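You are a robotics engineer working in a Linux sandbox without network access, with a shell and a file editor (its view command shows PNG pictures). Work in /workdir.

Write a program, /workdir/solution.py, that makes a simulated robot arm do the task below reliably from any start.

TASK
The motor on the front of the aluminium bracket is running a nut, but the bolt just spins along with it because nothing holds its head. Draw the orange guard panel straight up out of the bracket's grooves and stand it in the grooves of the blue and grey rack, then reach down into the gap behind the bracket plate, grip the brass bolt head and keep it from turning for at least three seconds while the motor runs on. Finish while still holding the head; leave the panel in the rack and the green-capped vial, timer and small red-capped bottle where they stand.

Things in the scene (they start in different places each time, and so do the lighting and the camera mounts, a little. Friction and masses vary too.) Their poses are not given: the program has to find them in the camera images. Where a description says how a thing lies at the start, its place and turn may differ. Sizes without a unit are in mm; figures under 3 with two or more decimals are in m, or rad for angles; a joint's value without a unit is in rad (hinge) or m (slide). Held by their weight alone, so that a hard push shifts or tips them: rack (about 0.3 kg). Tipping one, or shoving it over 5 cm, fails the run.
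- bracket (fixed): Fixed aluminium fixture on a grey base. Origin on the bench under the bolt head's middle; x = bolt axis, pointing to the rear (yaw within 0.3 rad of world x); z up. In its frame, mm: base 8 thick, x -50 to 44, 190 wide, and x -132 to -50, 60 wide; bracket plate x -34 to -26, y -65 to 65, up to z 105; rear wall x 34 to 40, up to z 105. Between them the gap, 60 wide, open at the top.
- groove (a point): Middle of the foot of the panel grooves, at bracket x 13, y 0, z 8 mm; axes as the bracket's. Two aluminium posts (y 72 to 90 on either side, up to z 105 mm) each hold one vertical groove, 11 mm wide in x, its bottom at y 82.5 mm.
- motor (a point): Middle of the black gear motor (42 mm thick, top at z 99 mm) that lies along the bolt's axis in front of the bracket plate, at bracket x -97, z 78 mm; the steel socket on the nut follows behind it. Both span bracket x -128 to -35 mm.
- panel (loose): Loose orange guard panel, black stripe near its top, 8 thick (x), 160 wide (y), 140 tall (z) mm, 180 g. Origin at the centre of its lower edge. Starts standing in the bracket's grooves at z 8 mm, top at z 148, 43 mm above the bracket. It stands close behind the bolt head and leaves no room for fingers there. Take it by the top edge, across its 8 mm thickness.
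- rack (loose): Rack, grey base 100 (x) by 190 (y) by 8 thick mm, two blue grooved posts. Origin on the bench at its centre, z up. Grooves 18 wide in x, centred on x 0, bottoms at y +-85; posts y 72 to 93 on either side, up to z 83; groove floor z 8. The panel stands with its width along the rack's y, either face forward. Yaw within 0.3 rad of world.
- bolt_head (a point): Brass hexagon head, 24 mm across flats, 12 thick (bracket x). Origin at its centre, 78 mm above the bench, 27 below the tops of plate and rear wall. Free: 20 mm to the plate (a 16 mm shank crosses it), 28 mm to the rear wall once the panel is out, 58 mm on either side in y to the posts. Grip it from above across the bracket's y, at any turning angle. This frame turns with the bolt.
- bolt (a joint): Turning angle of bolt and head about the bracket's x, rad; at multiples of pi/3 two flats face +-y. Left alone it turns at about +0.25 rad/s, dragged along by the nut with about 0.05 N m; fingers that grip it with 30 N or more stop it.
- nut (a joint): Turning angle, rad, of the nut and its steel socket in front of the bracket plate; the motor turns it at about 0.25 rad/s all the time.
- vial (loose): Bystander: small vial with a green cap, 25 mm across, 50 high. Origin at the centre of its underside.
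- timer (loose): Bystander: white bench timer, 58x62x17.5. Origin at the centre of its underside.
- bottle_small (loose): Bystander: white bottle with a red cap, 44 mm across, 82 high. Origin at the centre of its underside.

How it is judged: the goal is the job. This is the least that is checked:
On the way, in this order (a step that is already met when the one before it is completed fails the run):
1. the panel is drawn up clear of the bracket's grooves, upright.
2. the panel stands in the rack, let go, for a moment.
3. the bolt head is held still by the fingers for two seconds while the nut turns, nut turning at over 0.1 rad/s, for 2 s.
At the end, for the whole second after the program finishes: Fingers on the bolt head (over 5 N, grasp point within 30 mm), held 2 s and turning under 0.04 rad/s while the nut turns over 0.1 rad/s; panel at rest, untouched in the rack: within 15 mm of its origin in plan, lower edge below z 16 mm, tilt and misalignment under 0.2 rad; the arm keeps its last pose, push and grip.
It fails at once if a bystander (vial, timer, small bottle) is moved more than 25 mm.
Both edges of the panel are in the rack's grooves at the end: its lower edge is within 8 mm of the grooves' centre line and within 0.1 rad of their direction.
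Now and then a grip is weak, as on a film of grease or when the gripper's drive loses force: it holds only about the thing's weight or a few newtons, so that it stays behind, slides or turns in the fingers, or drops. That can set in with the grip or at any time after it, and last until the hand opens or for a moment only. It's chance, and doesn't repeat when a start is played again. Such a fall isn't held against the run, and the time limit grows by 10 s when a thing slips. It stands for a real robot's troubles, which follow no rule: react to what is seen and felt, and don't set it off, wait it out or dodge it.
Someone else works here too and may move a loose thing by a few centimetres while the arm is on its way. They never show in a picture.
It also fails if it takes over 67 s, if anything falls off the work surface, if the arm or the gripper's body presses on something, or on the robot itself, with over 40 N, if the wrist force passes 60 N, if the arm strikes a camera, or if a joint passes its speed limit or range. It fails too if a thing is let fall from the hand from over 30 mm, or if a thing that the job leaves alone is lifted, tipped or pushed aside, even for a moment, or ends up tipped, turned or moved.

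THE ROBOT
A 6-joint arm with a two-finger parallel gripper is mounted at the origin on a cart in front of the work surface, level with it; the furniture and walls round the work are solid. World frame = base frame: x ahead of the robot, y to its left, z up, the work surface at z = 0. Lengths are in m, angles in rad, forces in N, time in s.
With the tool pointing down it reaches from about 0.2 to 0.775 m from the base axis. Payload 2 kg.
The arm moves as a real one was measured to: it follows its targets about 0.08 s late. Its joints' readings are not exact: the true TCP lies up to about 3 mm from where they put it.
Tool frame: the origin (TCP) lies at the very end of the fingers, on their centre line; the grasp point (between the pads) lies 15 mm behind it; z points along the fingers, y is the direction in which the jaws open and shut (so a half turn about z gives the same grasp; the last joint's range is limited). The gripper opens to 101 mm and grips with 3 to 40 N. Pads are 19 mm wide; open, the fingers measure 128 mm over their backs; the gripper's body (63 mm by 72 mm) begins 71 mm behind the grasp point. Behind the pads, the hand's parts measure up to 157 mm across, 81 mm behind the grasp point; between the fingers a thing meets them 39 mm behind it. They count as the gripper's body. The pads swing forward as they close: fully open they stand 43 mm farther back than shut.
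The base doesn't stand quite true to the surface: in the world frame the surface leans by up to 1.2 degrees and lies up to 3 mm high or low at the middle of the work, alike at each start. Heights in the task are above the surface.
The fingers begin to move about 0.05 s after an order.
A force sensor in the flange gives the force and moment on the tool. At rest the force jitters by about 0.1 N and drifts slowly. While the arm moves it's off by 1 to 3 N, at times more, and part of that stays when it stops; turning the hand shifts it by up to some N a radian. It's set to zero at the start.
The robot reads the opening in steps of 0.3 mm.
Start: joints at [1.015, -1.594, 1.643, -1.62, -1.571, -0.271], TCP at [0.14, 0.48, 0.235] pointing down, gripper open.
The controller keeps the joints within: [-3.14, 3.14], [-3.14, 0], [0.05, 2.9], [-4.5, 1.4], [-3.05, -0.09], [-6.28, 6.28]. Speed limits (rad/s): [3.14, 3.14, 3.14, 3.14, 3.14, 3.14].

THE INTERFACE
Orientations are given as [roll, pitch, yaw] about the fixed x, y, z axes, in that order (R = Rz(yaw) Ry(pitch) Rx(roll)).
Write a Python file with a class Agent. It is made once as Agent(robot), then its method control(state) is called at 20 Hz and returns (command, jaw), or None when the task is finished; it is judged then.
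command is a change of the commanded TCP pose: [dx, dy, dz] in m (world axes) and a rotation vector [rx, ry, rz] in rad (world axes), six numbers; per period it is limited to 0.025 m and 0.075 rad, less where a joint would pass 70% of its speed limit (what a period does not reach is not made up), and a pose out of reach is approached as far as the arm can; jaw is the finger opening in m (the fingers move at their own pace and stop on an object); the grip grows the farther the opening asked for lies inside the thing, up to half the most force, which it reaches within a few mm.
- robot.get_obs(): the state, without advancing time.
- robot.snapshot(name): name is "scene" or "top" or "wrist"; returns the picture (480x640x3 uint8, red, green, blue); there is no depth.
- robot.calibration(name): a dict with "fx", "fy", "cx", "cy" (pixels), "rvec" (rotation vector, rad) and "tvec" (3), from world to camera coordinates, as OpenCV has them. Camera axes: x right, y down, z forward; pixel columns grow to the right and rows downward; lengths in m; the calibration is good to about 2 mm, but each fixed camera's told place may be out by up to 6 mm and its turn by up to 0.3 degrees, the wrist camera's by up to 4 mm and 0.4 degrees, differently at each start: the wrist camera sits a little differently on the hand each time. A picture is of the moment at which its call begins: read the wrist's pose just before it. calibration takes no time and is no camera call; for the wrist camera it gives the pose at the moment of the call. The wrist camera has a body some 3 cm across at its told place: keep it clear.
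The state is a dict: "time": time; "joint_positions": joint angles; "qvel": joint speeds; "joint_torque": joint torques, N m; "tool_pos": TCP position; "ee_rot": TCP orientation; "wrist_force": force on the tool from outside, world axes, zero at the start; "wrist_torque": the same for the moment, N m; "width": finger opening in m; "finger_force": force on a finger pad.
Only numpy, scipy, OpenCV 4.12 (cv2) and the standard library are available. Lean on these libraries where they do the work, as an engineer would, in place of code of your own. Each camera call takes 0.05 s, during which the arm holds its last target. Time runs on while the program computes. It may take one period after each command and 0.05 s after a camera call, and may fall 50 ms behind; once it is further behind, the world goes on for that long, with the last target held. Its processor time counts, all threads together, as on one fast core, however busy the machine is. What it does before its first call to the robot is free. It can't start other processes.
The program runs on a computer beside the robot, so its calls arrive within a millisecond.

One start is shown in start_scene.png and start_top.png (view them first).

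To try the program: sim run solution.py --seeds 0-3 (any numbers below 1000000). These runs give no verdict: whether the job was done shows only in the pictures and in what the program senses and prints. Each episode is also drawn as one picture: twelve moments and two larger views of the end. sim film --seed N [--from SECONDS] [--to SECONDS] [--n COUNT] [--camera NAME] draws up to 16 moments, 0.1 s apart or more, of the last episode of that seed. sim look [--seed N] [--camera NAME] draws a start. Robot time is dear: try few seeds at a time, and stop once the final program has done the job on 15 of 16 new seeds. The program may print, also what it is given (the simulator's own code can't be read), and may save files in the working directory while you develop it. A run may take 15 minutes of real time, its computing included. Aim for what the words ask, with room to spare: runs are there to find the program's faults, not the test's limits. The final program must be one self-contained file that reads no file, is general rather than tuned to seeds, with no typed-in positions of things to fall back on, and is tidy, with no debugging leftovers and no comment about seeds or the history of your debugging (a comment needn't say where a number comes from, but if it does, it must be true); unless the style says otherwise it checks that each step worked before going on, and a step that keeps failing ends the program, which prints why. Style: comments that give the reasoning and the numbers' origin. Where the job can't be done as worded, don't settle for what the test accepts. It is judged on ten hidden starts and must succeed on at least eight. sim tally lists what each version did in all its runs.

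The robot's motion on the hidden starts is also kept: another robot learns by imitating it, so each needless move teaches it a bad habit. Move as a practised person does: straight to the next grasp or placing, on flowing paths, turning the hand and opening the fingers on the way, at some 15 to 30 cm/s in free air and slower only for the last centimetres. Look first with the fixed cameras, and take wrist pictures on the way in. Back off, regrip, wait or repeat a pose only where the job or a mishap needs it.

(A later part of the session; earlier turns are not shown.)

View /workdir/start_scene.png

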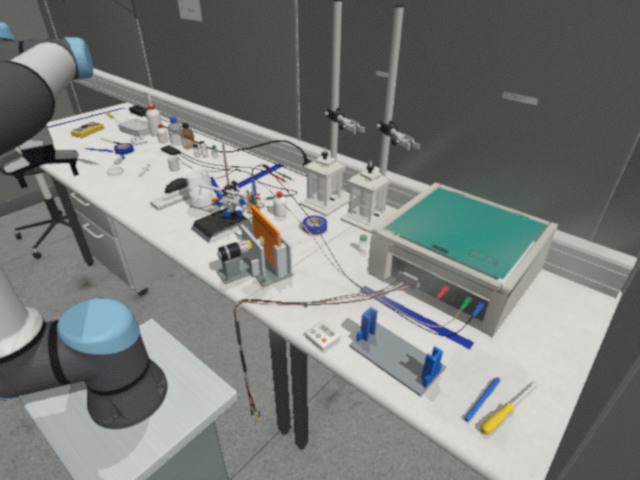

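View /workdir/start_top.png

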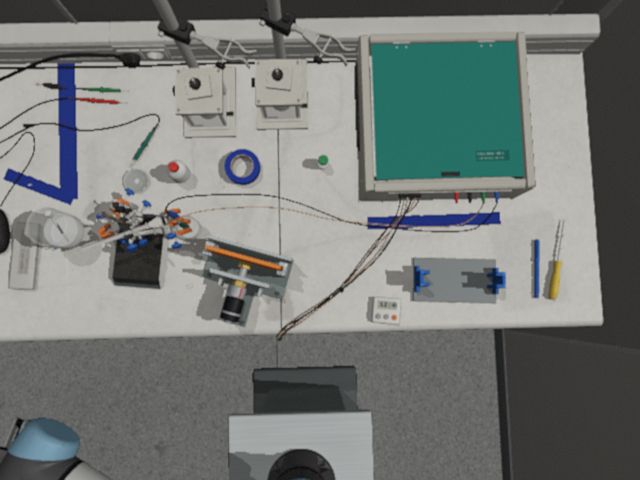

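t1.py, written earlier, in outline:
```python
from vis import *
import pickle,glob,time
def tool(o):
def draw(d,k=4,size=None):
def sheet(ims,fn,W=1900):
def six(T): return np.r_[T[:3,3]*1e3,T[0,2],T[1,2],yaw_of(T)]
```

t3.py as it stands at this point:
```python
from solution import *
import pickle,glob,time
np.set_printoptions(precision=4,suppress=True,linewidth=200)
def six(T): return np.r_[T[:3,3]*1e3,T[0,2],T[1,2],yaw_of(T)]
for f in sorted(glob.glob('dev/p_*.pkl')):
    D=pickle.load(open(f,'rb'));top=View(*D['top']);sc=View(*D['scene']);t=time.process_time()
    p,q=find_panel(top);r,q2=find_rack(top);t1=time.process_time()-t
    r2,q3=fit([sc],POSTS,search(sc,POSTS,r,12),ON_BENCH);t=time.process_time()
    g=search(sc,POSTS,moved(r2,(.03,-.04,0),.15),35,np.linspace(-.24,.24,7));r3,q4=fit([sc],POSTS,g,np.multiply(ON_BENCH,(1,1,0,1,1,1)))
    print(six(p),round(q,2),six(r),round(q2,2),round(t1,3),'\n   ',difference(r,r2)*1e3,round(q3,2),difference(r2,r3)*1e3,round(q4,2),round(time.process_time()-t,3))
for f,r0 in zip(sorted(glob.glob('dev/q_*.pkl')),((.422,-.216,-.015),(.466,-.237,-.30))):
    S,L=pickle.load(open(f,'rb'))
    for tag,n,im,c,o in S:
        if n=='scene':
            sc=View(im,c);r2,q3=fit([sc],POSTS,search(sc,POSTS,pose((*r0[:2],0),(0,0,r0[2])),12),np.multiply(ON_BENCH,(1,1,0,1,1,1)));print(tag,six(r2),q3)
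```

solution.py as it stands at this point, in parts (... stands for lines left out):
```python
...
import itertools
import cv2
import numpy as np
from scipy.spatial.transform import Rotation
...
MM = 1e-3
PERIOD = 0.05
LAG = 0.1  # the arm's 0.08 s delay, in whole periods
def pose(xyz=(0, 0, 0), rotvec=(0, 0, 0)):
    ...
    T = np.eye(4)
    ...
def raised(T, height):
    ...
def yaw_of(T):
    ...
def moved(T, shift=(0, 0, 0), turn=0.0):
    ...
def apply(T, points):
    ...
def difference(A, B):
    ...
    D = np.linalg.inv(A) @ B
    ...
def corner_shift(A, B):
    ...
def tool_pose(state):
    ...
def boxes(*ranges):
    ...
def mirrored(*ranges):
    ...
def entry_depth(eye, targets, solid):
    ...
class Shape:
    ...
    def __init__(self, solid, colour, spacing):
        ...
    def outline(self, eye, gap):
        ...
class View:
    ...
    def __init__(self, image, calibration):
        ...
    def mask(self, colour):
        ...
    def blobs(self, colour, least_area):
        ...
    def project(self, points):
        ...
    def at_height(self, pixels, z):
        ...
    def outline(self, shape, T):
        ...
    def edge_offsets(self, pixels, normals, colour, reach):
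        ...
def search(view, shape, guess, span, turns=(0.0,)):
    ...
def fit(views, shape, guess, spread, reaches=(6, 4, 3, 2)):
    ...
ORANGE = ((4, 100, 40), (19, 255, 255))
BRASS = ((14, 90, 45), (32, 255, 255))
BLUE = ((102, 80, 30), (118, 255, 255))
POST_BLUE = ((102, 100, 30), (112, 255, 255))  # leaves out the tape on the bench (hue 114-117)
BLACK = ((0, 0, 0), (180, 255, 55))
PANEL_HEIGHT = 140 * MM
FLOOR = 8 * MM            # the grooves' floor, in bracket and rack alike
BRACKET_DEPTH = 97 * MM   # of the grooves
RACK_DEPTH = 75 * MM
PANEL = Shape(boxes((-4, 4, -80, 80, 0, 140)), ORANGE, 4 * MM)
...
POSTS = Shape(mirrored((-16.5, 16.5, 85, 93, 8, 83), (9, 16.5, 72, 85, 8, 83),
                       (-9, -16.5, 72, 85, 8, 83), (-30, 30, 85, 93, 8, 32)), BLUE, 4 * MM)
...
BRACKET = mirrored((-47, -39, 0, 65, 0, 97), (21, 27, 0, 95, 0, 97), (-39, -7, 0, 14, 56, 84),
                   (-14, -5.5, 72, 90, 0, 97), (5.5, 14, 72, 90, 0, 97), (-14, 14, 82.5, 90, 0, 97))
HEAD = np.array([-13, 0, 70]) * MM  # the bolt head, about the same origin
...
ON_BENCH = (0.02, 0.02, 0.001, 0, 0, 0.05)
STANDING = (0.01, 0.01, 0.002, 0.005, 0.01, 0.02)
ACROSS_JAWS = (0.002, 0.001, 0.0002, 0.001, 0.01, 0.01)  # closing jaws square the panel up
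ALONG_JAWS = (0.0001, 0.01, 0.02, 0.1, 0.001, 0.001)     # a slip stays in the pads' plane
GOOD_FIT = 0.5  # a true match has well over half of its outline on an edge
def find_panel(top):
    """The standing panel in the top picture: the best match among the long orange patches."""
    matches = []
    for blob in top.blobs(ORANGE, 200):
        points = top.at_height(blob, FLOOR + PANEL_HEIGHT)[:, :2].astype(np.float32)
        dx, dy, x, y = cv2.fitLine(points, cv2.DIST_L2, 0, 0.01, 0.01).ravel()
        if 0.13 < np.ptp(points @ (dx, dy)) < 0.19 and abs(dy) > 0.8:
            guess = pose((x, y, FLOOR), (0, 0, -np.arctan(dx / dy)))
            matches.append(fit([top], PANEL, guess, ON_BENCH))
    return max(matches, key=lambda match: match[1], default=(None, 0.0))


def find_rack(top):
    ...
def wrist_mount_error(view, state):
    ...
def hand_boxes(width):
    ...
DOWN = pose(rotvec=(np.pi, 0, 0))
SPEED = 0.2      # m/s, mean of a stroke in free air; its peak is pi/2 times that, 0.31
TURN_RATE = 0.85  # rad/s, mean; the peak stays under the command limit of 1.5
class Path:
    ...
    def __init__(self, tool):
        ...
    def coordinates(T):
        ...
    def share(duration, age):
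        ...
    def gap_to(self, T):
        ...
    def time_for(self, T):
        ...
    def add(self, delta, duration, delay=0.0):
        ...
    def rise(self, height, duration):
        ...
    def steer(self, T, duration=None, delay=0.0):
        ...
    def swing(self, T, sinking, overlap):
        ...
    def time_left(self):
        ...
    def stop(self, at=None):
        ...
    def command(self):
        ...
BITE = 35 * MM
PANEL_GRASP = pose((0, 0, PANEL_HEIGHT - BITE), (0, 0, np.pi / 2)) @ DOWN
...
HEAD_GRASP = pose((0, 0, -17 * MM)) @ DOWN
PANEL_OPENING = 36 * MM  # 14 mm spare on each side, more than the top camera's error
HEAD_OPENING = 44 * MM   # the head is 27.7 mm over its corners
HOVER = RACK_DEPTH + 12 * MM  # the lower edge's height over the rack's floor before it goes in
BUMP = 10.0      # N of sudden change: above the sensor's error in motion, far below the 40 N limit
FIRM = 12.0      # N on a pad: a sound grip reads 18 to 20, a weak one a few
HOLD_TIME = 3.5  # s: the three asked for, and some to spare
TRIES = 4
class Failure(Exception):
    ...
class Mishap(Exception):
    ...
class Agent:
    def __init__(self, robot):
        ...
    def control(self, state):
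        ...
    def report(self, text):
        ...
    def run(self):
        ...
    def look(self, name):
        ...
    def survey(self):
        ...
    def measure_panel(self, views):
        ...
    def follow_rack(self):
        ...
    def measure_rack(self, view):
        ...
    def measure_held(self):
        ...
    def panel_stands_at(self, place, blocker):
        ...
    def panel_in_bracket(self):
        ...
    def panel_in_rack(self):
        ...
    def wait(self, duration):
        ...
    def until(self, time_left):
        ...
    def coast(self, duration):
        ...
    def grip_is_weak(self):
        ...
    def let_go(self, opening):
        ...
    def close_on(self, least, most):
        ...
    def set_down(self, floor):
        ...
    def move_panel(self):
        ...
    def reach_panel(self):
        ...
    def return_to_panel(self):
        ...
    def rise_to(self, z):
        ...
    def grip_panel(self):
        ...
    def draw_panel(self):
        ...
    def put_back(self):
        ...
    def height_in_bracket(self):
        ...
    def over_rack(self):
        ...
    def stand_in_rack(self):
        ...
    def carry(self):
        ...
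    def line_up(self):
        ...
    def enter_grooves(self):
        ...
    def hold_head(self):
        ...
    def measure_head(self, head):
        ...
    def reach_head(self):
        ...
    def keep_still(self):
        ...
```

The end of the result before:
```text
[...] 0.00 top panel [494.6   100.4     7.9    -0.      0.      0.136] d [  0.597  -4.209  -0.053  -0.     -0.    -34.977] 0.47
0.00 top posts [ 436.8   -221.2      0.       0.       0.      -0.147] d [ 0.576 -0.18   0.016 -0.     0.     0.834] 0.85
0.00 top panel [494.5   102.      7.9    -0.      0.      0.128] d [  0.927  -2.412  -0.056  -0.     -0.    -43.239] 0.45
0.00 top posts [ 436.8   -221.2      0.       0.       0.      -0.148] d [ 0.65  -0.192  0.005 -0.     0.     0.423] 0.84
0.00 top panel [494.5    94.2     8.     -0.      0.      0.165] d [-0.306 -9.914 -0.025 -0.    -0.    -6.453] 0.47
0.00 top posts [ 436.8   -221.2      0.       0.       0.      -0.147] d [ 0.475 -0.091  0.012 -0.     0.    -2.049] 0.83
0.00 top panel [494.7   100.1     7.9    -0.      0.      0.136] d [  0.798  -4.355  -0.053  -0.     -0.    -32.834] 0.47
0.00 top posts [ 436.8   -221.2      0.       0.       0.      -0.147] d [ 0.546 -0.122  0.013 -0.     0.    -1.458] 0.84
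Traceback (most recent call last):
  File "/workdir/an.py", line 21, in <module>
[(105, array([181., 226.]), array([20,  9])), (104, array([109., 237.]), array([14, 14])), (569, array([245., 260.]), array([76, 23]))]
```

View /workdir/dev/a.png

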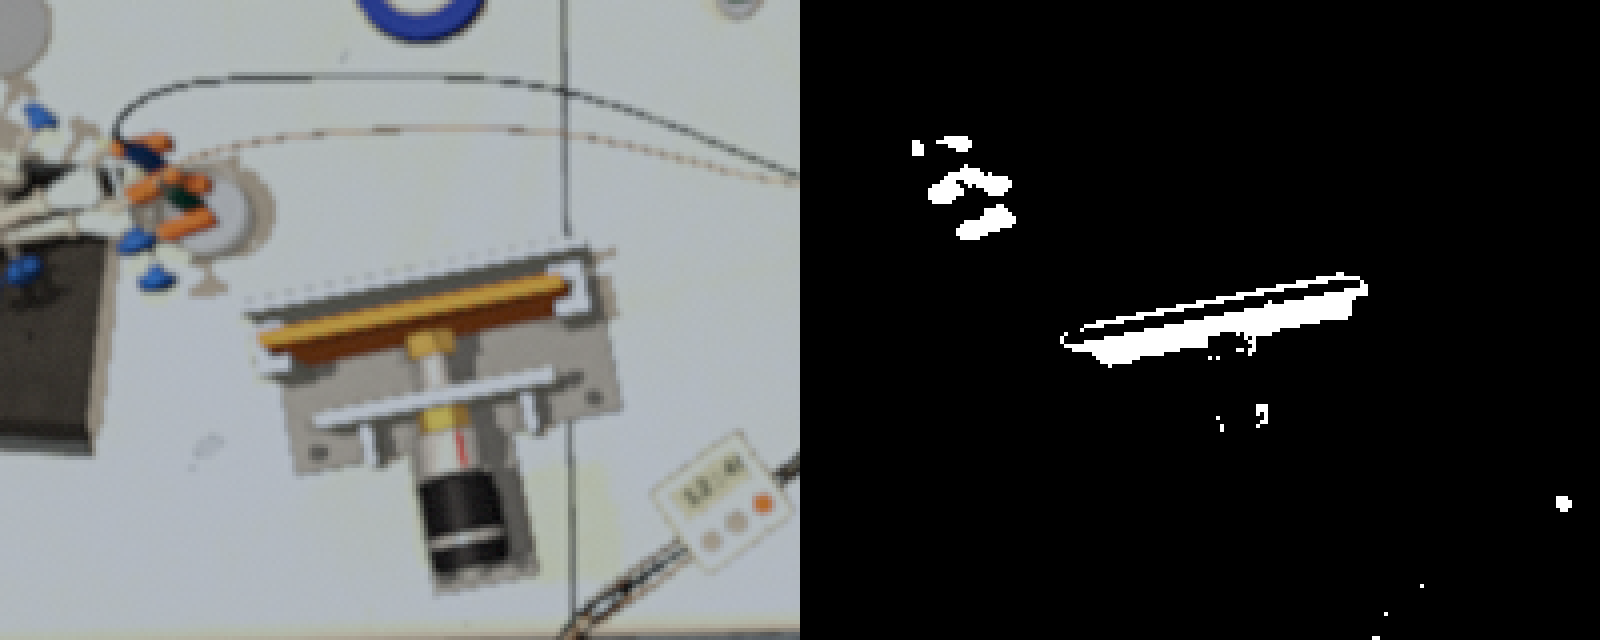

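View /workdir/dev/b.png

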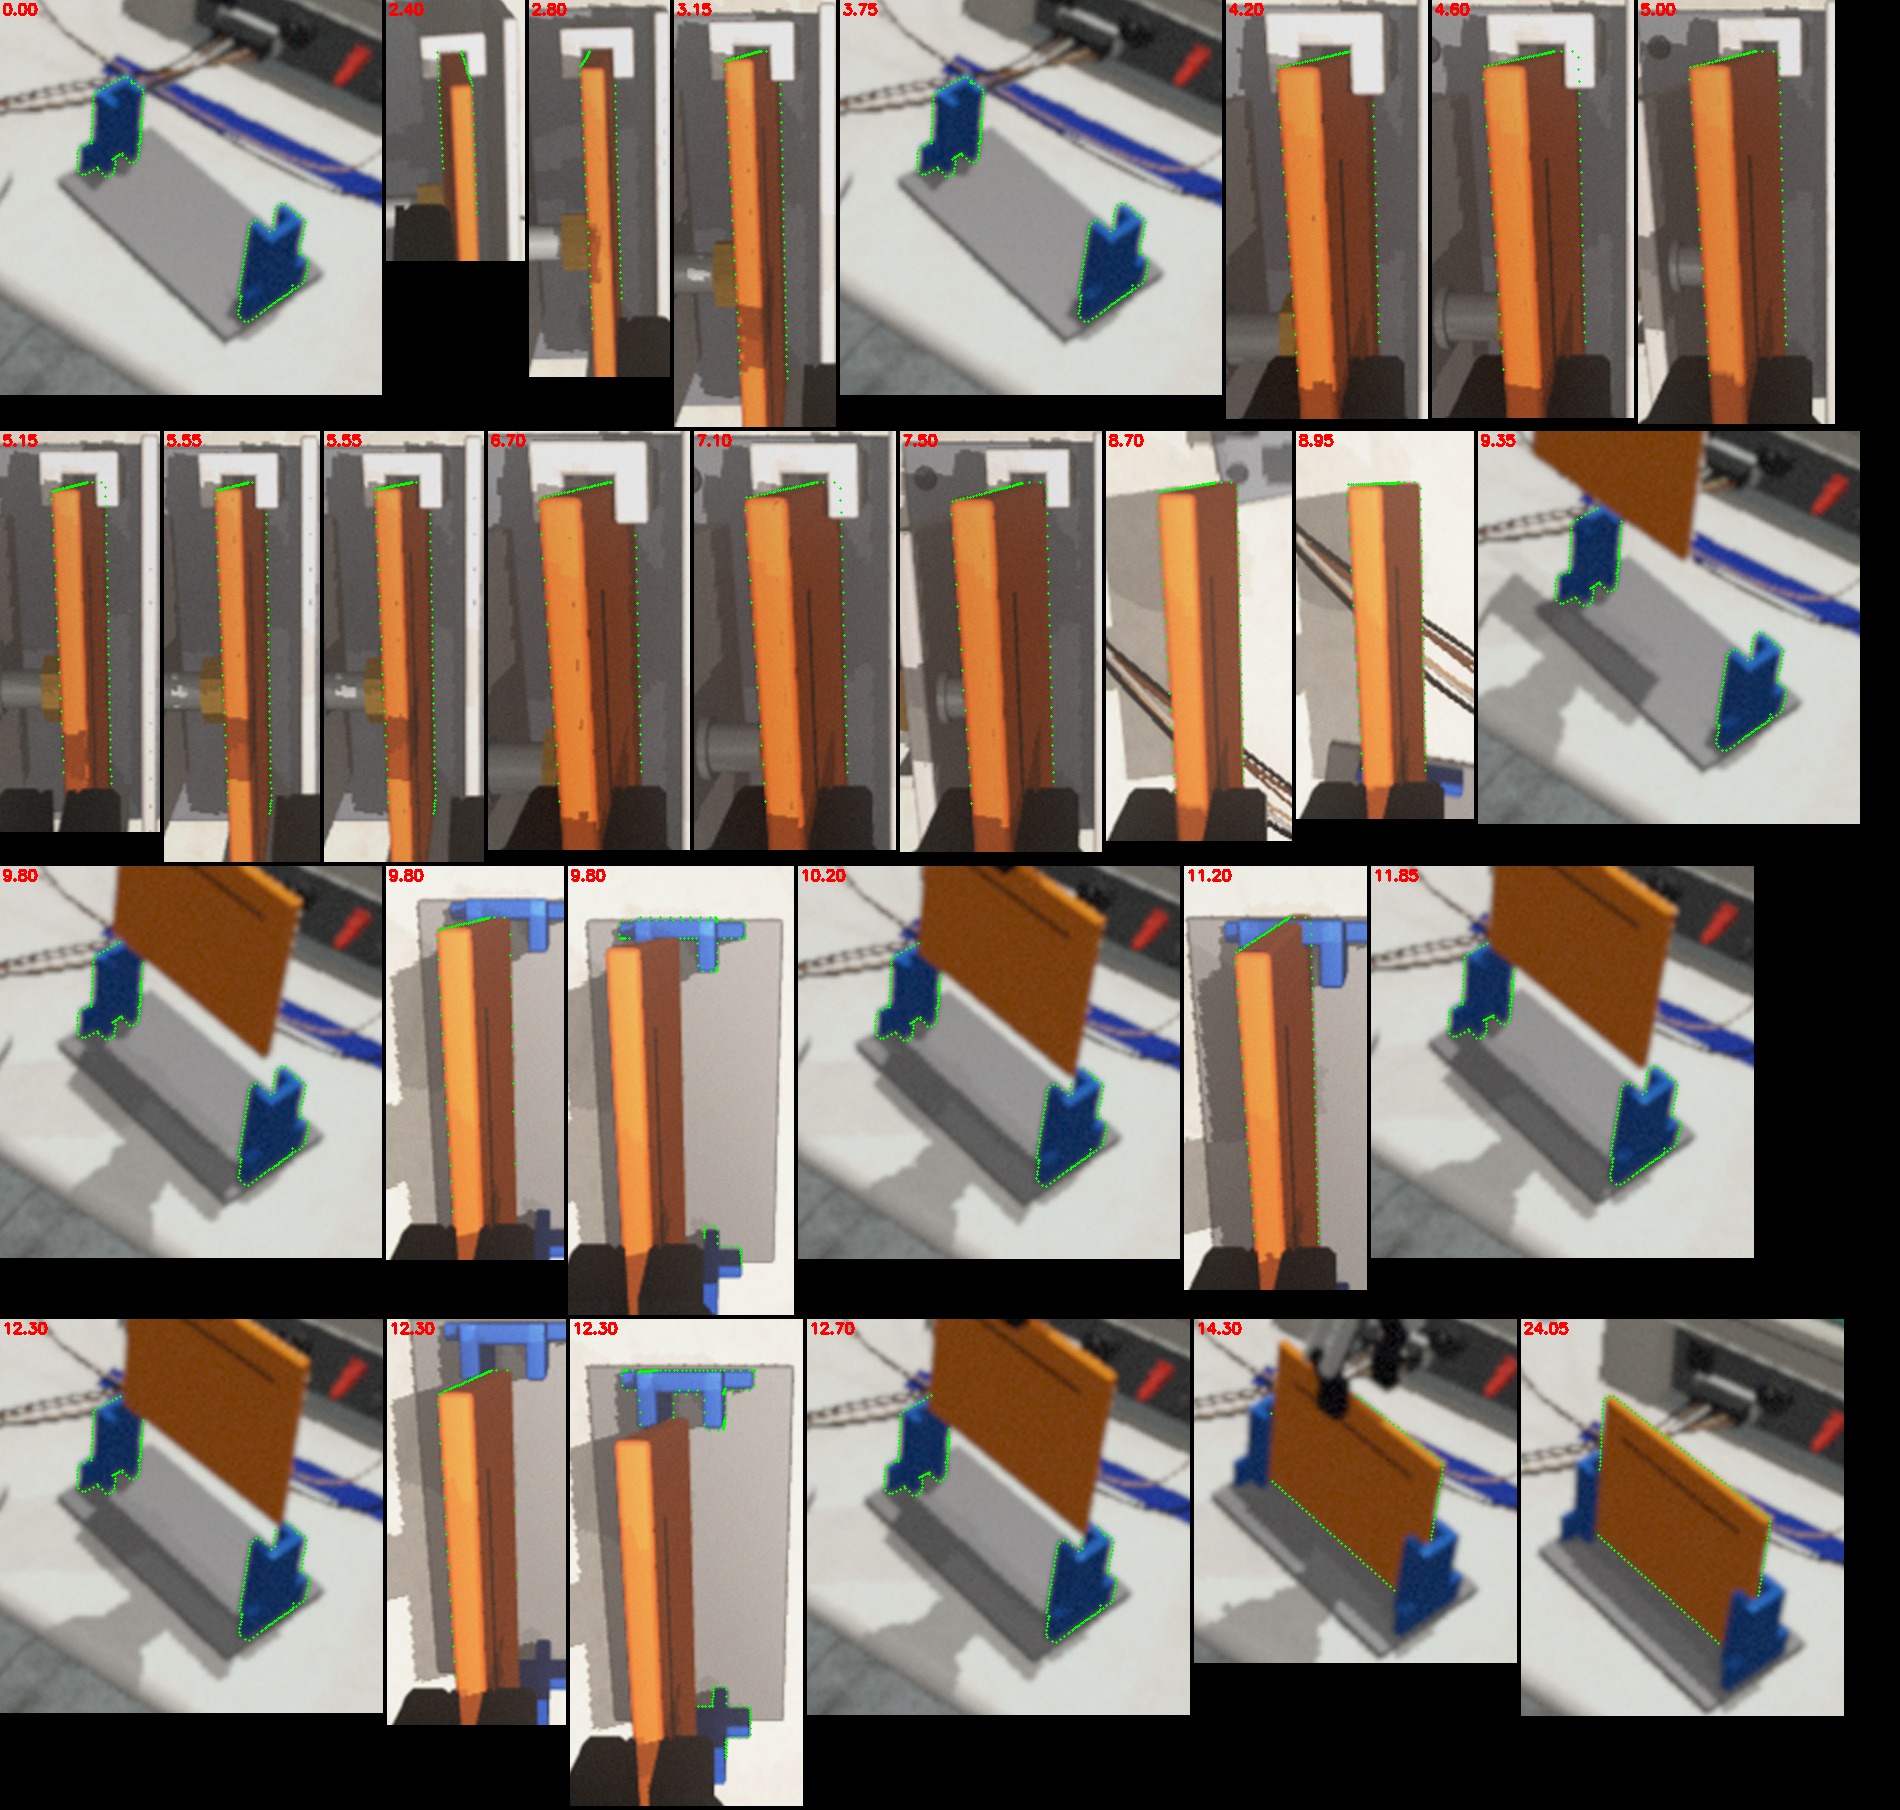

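```bash
cd /workdir; sed -i 's/^ORANGE = .*/ORANGE = ((4, 100, 40), (31, 255, 255))  # up to yellow, which is how it clips in bright light/' solution.py; time sim look --seed 8 --camera top; ls pics; python3 -c "
import cv2,glob
for f in glob.glob('pics/look*'):print(f,cv2.imread(f).shape)"
```

```text
picture: /workdir/pics/look_1.png
film_10_0.png
film_10_1.png
film_16_2.png
film_16_3.png
film_16_4.png
film_16_5.png
film_16_6.png
film_16_7.png
film_18_2.png
film_18_3.png
film_20_9.png
film_7_0.png
film_8_4.png
look_1.png
pics/look_1.png (480, 640, 3)

real	0m0.287s
user	0m0.034s
sys	0m0.000s
```

```bash
cd /workdir; mkdir -p dev/looks; for s in 8 $(seq 100 159); do for c in top scene wrist; do f=$(sim look --seed $s --camera $c | awk '{print $2}'); mv $f dev/looks/${s}_$c.png; done; done
cat > t4.py <<'E'
from solution import *
import pickle,glob
from t1 import sheet
np.set_printoptions(precision=3,suppress=True,linewidth=200)
D=pickle.load(open(sorted(glob.glob('dev/p_*.pkl'))[2],'rb'));ims=[]
for s in [8]+list(range(100,160)):
    top,sc,wr=[View(cv2.imread('dev/looks/%d_%s.png'%(s,n))[...,::-1].copy(),D[n][1]) for n in('top','scene','wrist')]
    p,q=find_panel(top);r,q2=find_rack(top)
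    if r is None or p is None: print(s,'NONE',q,q2);ims.append(top.image);continue
    r2,q3=fit([sc],POSTS,search(sc,POSTS,r,40),np.add(ON_BENCH,(0,0,.02,.03,.03,0)))
    M=wrist_mount_error(wr,D['obs'])
    print(s,'%.2f %.2f %.2f'%(q,q2,q3),p[:2,3],r[:2,3],round(yaw_of(p),2),round(yaw_of(r),2),(apply(M,(.085,.024,-.174))-(.085,.024,-.174))*1e3)
    ims.append(cv2.putText(top.image[200:330,190:560].copy(),str(s),(2,14),0,.5,(255,0,0),2))
sheet(ims,'dev/a.png')
E
python3 t4.py
```

View /workdir/dev/a.png

```text
8 0.81 0.81 0.92 [0.504 0.129] [ 0.45  -0.199] 0.19 -0.11 [1.23  0.694 2.086]
100 0.51 0.62 0.96 [0.537 0.057] [ 0.433 -0.264] -0.28 -0.14 [ 2.677 -0.178  1.843]
101 0.82 0.81 0.96 [0.512 0.11 ] [ 0.43  -0.345] 0.04 -0.26 [ 1.861 -0.832  2.524]
102 0.75 0.89 0.87 [0.541 0.097] [ 0.493 -0.365] 0.28 0.21 [-0.603 -0.025 -2.533]
103 0.80 0.90 0.88 [0.495 0.137] [ 0.46  -0.329] 0.21 0.14 [ 1.839 -2.239  1.128]
104 0.86 0.79 0.95 [0.547 0.052] [ 0.467 -0.314] -0.21 0.03 [2.189 0.331 2.138]
105 0.78 0.88 0.91 [0.542 0.108] [ 0.483 -0.327] 0.03 0.17 [-0.365 -3.884  1.747]
106 0.77 0.87 0.99 [0.556 0.077] [ 0.407 -0.331] -0.05 -0.28 [-0.246 -0.993  2.525]
107 0.87 0.91 0.99 [0.529 0.082] [ 0.485 -0.184] 0.15 -0.15 [ 0.573 -1.491 -0.102]
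108 0.82 0.91 0.97 [0.563 0.084] [ 0.457 -0.366] -0.12 0.01 [ 3.152 -0.073 -0.712]
109 0.71 0.92 0.58 [0.528 0.021] [ 0.444 -0.291] -0.15 0.0 [-0.79  -4.084  1.492]
110 0.90 0.95 0.98 [0.531 0.071] [ 0.421 -0.28 ] -0.03 -0.17 [ 2.172 -0.598  3.298]
111 0.85 0.80 0.98 [ 0.5   -0.041] [ 0.455 -0.366] 0.13 0.16 [ 1.517 -1.277  1.691]
112 0.93 0.94 0.79 [0.495 0.054] [ 0.442 -0.364] -0.27 0.21 [-0.325 -2.714  1.9  ]
113 0.69 0.78 0.90 [ 0.522 -0.022] [ 0.489 -0.383] 0.05 0.05 [-2.882 -0.918  0.796]
114 0.85 0.88 0.95 [0.511 0.101] [ 0.44  -0.319] -0.22 -0.31 [ 1.854 -0.569 -0.77 ]
115 0.40 0.89 0.96 [0.541 0.055] [ 0.439 -0.369] 0.19 -0.19 [-0.827 -0.302 -2.952]
116 0.79 0.66 0.92 [0.491 0.143] [ 0.45  -0.191] 0.25 -0.23 [-2.821  1.45   0.022]
117 0.81 0.91 0.98 [0.561 0.06 ] [ 0.463 -0.32 ] -0.12 -0.13 [-0.639 -0.625 -2.615]
118 0.83 0.81 0.88 [0.528 0.096] [ 0.468 -0.191] -0.19 0.18 [-0.049  0.727 -0.178]
119 0.84 0.87 0.86 [0.532 0.085] [ 0.485 -0.259] -0.19 0.25 [ 3.677 -1.427  3.276]
120 0.74 0.90 0.90 [0.55  0.063] [ 0.522 -0.281] 0.1 -0.0 [-0.196  1.276  0.066]
121 0.80 0.76 0.92 [0.532 0.092] [ 0.453 -0.346] 0.04 0.11 [-2.161 -2.903  2.274]
122 0.60 0.66 0.97 [0.551 0.083] [ 0.468 -0.365] -0.1 -0.15 [ 1.661 -1.139 -0.853]
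123 0.88 0.90 0.96 [0.555 0.06 ] [ 0.473 -0.298] -0.21 -0.17 [ 0.73  -0.166  2.641]
124 0.75 0.80 0.98 [0.516 0.097] [ 0.446 -0.414] 0.15 -0.19 [ 2.946 -0.778  0.065]
125 0.44 0.60 0.83 [0.555 0.016] [ 0.445 -0.376] -0.21 0.12 [-0.096 -1.925  1.705]
126 0.75 0.89 0.97 [0.528 0.084] [ 0.464 -0.303] 0.3 -0.22 [1.303 0.753 0.827]
127 0.86 0.89 0.97 [0.511 0.098] [ 0.447 -0.34 ] 0.25 -0.19 [ 1.626  0.553 -0.16 ]
128 0.85 0.88 0.97 [0.55  0.094] [ 0.439 -0.231] -0.03 -0.07 [-2.604 -2.679  0.997]
129 0.77 0.95 0.92 [0.517 0.063] [ 0.454 -0.329] 0.16 -0.05 [ 1.892  1.037 -0.012]
130 0.80 0.88 0.73 [0.549 0.071] [ 0.47  -0.258] -0.03 0.19 [ 2.363 -3.834  0.735]
131 0.84 0.87 0.92 [0.551 0.097] [ 0.489 -0.225] -0.23 0.1 [-1.046  0.838 -0.073]
132 0.84 0.86 0.97 [0.531 0.103] [ 0.467 -0.353] -0.07 -0.02 [-0.204 -2.024  2.627]
133 0.76 0.89 0.97 [0.542 0.061] [ 0.443 -0.36 ] 0.06 0.13 [-2.364 -0.527  2.251]
134 0.78 0.79 0.93 [0.546 0.078] [ 0.461 -0.239] 0.18 -0.09 [-1.456  2.078 -0.89 ]
135 0.79 0.87 0.87 [0.542 0.101] [ 0.454 -0.359] -0.32 0.1 [ 1.793  0.665 -2.204]
136 0.75 0.88 0.97 [0.558 0.082] [ 0.457 -0.288] -0.11 -0.23 [-0.576  2.506 -0.612]
137 0.83 0.93 0.92 [0.557 0.089] [ 0.434 -0.383] 0.09 0.2 [-3.239 -1.826  0.267]
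138 0.82 0.64 0.97 [0.52  0.116] [ 0.409 -0.343] 0.25 -0.14 [-1.362  3.926  1.539]
139 0.81 0.93 0.96 [0.535 0.112] [ 0.441 -0.346] 0.23 -0.12 [2.111 0.474 2.519]
140 0.79 0.92 0.91 [0.544 0.079] [ 0.479 -0.326] 0.26 0.25 [-0.043  0.437  2.403]
141 0.70 0.95 0.93 [0.534 0.142] [ 0.427 -0.308] -0.19 -0.06 [ 1.918 -1.43   4.039]
142 0.82 0.89 0.99 [0.501 0.11 ] [ 0.414 -0.365] 0.27 0.17 [ 2.451 -1.708  2.256]
143 0.78 0.86 0.92 [0.546 0.09 ] [ 0.442 -0.376] 0.09 0.19 [ 1.449 -1.04  -1.351]
144 0.75 0.84 0.97 [0.536 0.043] [ 0.483 -0.333] -0.23 0.02 [ 0.178  0.448 -2.986]
145 0.82 0.86 0.97 [0.555 0.084] [ 0.492 -0.311] -0.21 -0.07 [ 1.661 -1.135  4.335]
146 0.73 0.83 0.81 [0.55  0.089] [ 0.484 -0.322] -0.09 -0.07 [ 2.199 -3.807  1.028]
147 0.83 0.92 0.95 [0.549 0.126] [ 0.454 -0.326] 0.05 -0.2 [ 0.971 -1.335 -2.09 ]
148 0.79 0.90 0.95 [0.548 0.08 ] [ 0.496 -0.315] 0.09 0.29 [-2.157 -0.256  1.834]
149 0.81 0.91 0.96 [0.528 0.101] [ 0.409 -0.268] 0.11 -0.23 [0.145 0.704 4.294]
150 0.88 0.91 0.92 [0.526 0.049] [ 0.457 -0.332] -0.1 0.07 [ 0.792 -0.977 -0.903]
151 0.84 0.93 1.00 [0.541 0.072] [ 0.453 -0.346] 0.11 0.28 [0.967 1.556 3.146]
152 0.86 0.91 0.83 [0.54  0.076] [ 0.466 -0.376] 0.01 0.07 [-1.705 -2.021  3.564]
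153 0.75 0.67 0.97 [0.528 0.023] [ 0.427 -0.32 ] -0.28 -0.1 [-0.63  -1.342  2.017]
154 0.83 0.94 0.96 [0.549 0.121] [ 0.478 -0.172] 0.27 -0.19 [0.731 0.717 1.241]
155 0.86 0.89 0.94 [0.532 0.096] [ 0.472 -0.363] 0.06 0.14 [ 1.891 -0.169 -1.568]
156 0.84 0.95 0.96 [0.52 0.09] [ 0.457 -0.367] -0.26 -0.05 [ 2.154 -1.434  0.217]
157 0.83 0.90 0.97 [0.554 0.096] [ 0.453 -0.232] 0.08 -0.11 [0.359 1.786 0.735]
158 0.50 0.87 0.95 [0.535 0.082] [ 0.427 -0.227] 0.03 -0.26 [ 1.748 -2.549  1.509]
159 0.85 0.89 0.93 [0.529 0.06 ] [ 0.447 -0.382] -0.11 -0.23 [-1.435  1.96  -1.68 ]
```

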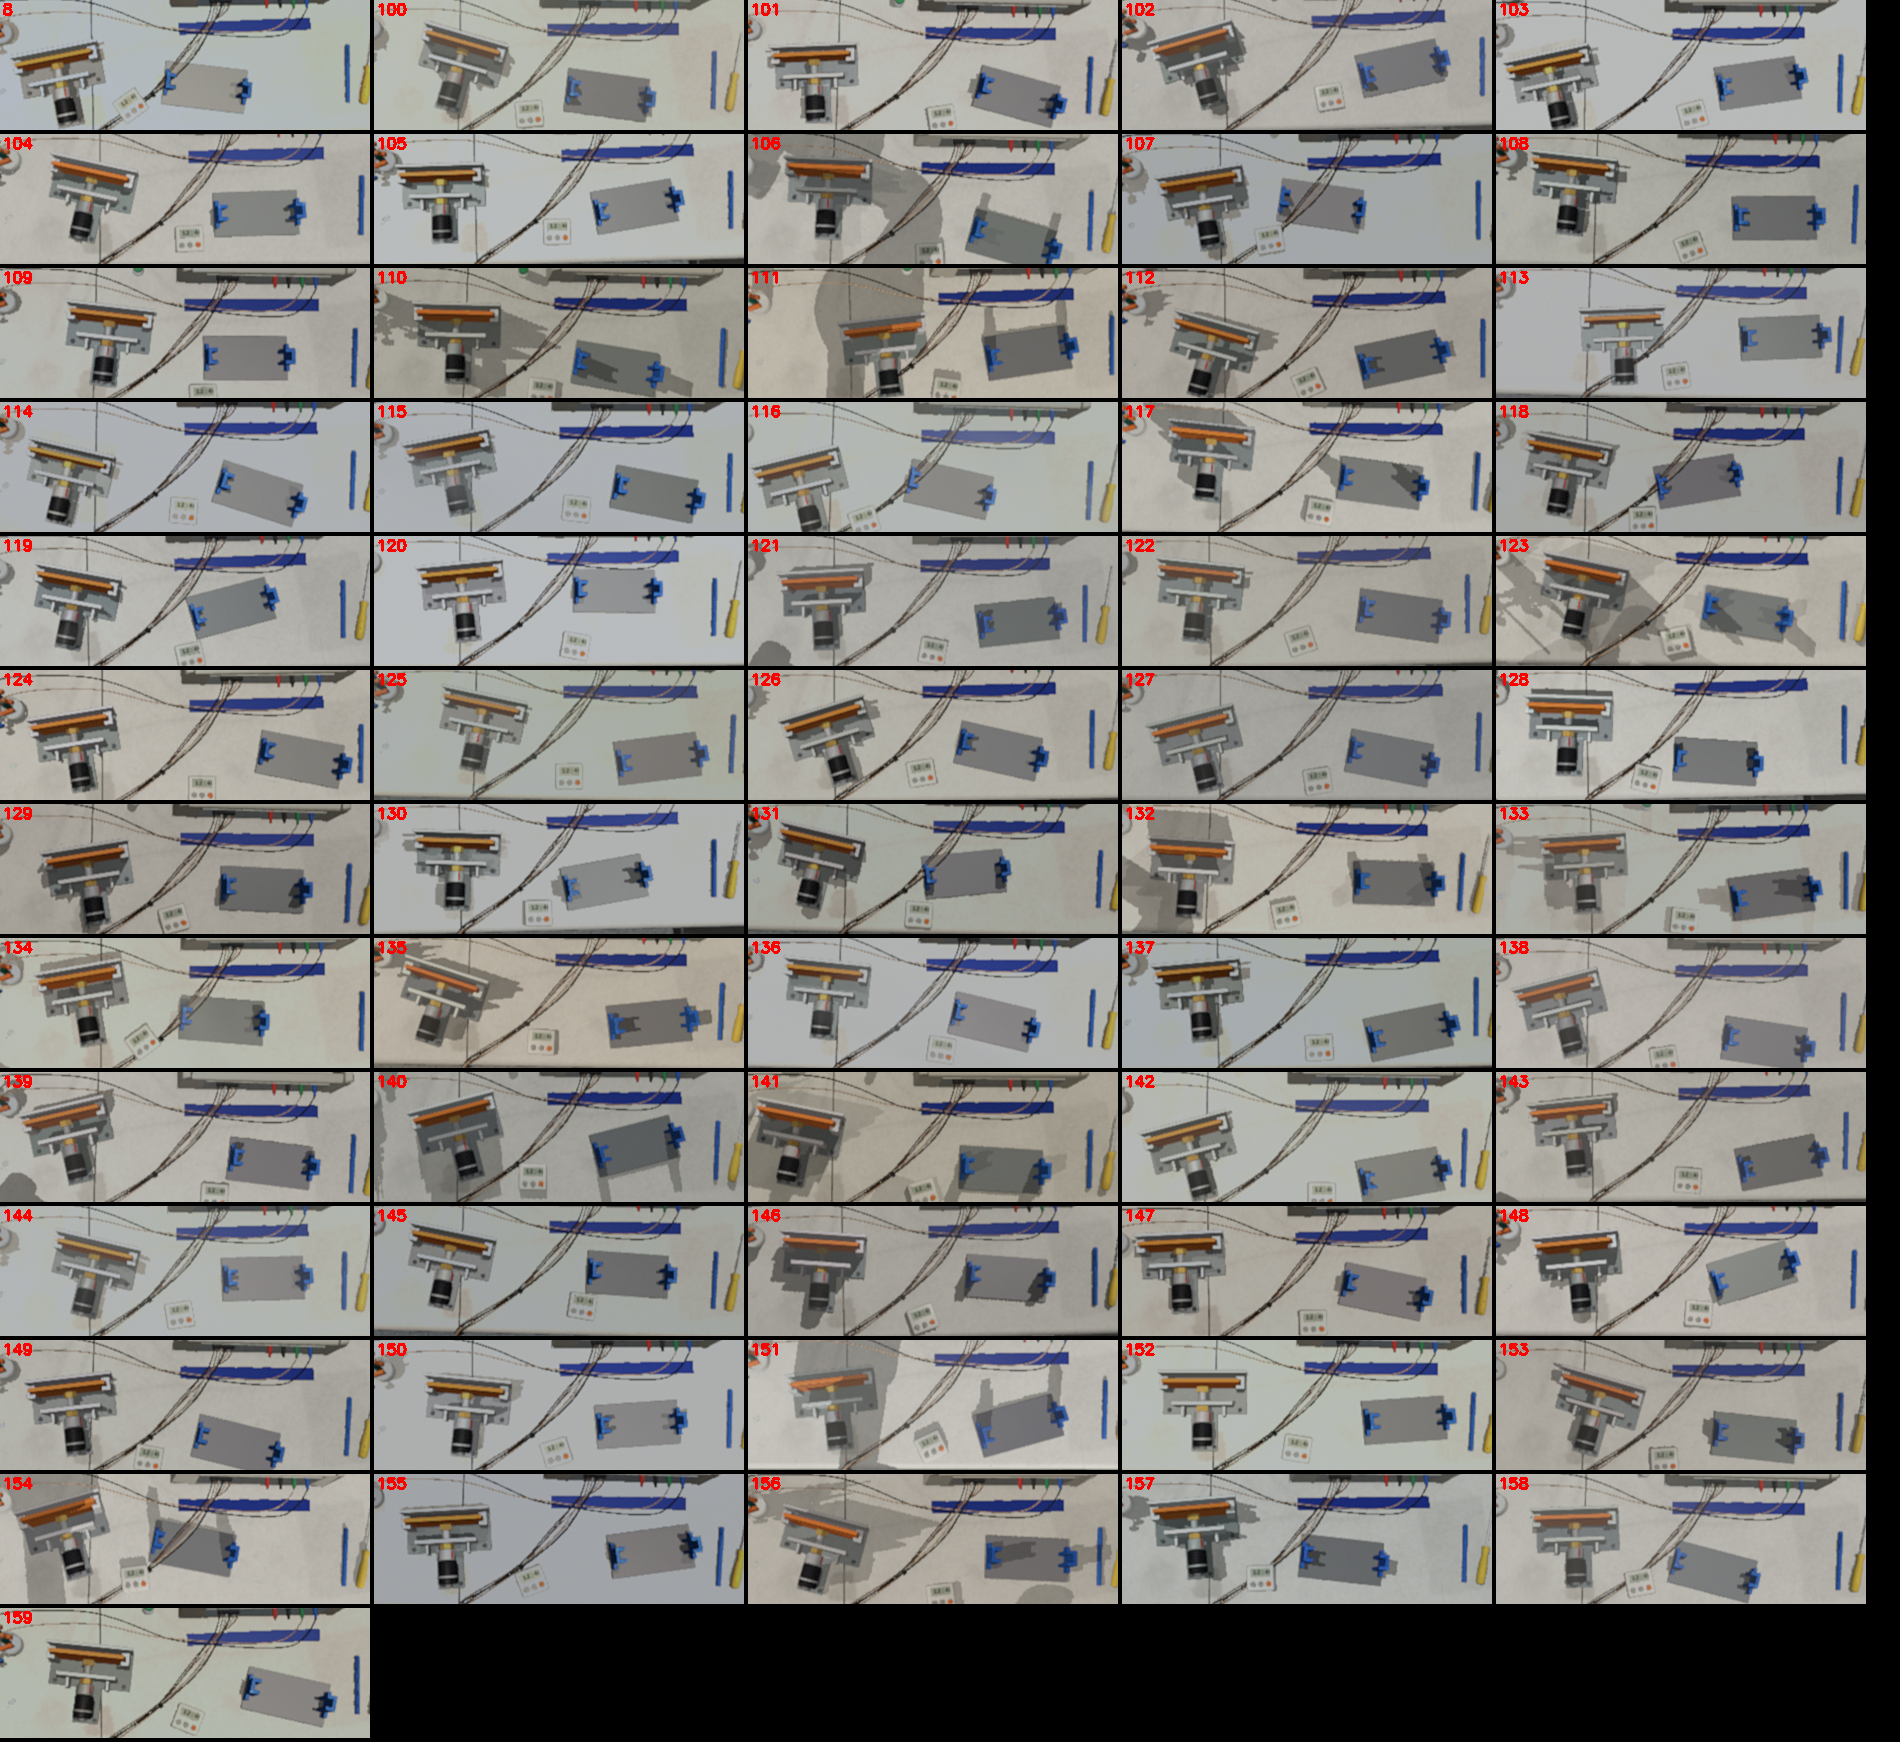

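```bash
cd /workdir; python3 - <<'E'
s=open('solution.py').read()
a="""            matches.append(fit([top], PANEL, guess, ON_BENCH))
"""
assert a in s
s=s.replace(a,"""            rough, _ = fit([top], PANEL, guess, ON_BENCH, (6, 4))
            top.blockers = [(rough, BRACKET)]
            matches.append(fit([top], PANEL, rough, ON_BENCH, (3, 2)))
            top.blockers = []
""")
open('solution.py','w').write(s)
E
cat > t5.py <<'E'
import solution as S
from solution import *
import pickle,glob
np.set_printoptions(precision=2,suppress=True,linewidth=200)
D=pickle.load(open(sorted(glob.glob('dev/p_*.pkl'))[2],'rb'))
VV=[[View(cv2.imread('dev/looks/%d_%s.png'%(s,n))[...,::-1].copy(),D[n][1]) for n in('top','scene','wrist')] for s in [8]+list(range(100,160))]
R=[]
for f in glob.glob('dev/r_*.pkl'):
    E=pickle.load(open(f,'rb'));V=[]
    for d in E['views']: v=View.__new__(View);v.__dict__=d;V.append(v)
    R+=[([V[i] for i in idx],n,T) for t,idx,n,g,T,m in E['fits'] if V[idx[-1]].name=='wrist' and n!='pads']
for s in(100,85,70,60,50,40):
    S.ORANGE=PANEL.colour=((4,s,40),(31,255,255));POSTS.colour=((102,s,30),(118,255,255));S.POST_BLUE=((102,s,30),(112,255,255))
    Q=[]
    for top,sc,wr in VV:
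        p,q=find_panel(top);r,q2=find_rack(top)
        q3=0 if r is None else fit([sc],POSTS,search(sc,POSTS,r,40),np.add(ON_BENCH,(0,0,.02,.03,.03,0)))[1]
        Q.append((q,q2,q3))
    Q=np.sort(Q,0);print(s,Q[:4,0],Q[:4,1],Q[:4,2])
    for k,sh in(('panel',PANEL),('posts',POSTS)): print('    wrist',k,np.sort([fit(v,sh,T,STANDING)[1] for v,n,T in R if n==k])[:6])
# pads
Q=[]
for top,sc,wr in VV:
    g=wr.image[330:350,100:115].max(2).mean(),wr.image[310:330,390:400].max(2).mean(),wr.image[300:330,150:170].max(2).mean(),wr.image[300:330,362:374].max(2).mean();Q.append(g)
print(np.percentile(Q,[0,5,50,95,100],axis=0))
E
python3 t5.py
```

```text
100 [0.54 0.63 0.63 0.64] [0.56 0.58 0.58 0.6 ] [0.33 0.35 0.42 0.49]
    wrist panel [0.   0.   0.73 0.73 0.81 0.81]
    wrist posts [0.49 0.7  0.79 0.8  0.85 0.85]
85 [0.58 0.69 0.71 0.72] [0.6  0.61 0.63 0.63] [0.56 0.6  0.61 0.74]
    wrist panel [0.74 0.74 0.8  0.8  0.83 0.84]
    wrist posts [0.5  0.77 0.78 0.82 0.85 0.86]
70 [0.7  0.74 0.75 0.81] [0.61 0.65 0.7  0.71] [0.6  0.85 0.87 0.88]
    wrist panel [0.7  0.7  0.8  0.8  0.81 0.85]
    wrist posts [0.45 0.67 0.79 0.82 0.85 0.85]
60 [0.71 0.74 0.77 0.81] [0.63 0.72 0.72 0.78] [0.63 0.84 0.86 0.88]
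    wrist panel [0.68 0.68 0.78 0.78 0.79 0.8 ]
    wrist posts [0.52 0.69 0.79 0.81 0.85 0.85]
50 [0.71 0.73 0.78 0.8 ] [0.72 0.74 0.78 0.78] [0.66 0.85 0.85 0.88]
    wrist panel [0.27 0.68 0.68 0.74 0.78 0.79]
    wrist posts [0.5  0.65 0.79 0.8  0.85 0.85]
40 [0.72 0.75 0.78 0.79] [0.73 0.79 0.79 0.8 ] [0.66 0.84 0.85 0.88]
    wrist panel [0.2  0.52 0.58 0.61 0.62 0.65]
    wrist posts [0.57 0.63 0.8  0.8  0.84 0.86]
[[  5.62   6.95 109.94  95.27]
 [  6.6    7.46 111.94 117.27]
 [  8.91  11.71 121.06 129.78]
 [ 21.14  29.49 134.56 142.91]
 [ 23.14  33.9  137.34 148.77]]
```

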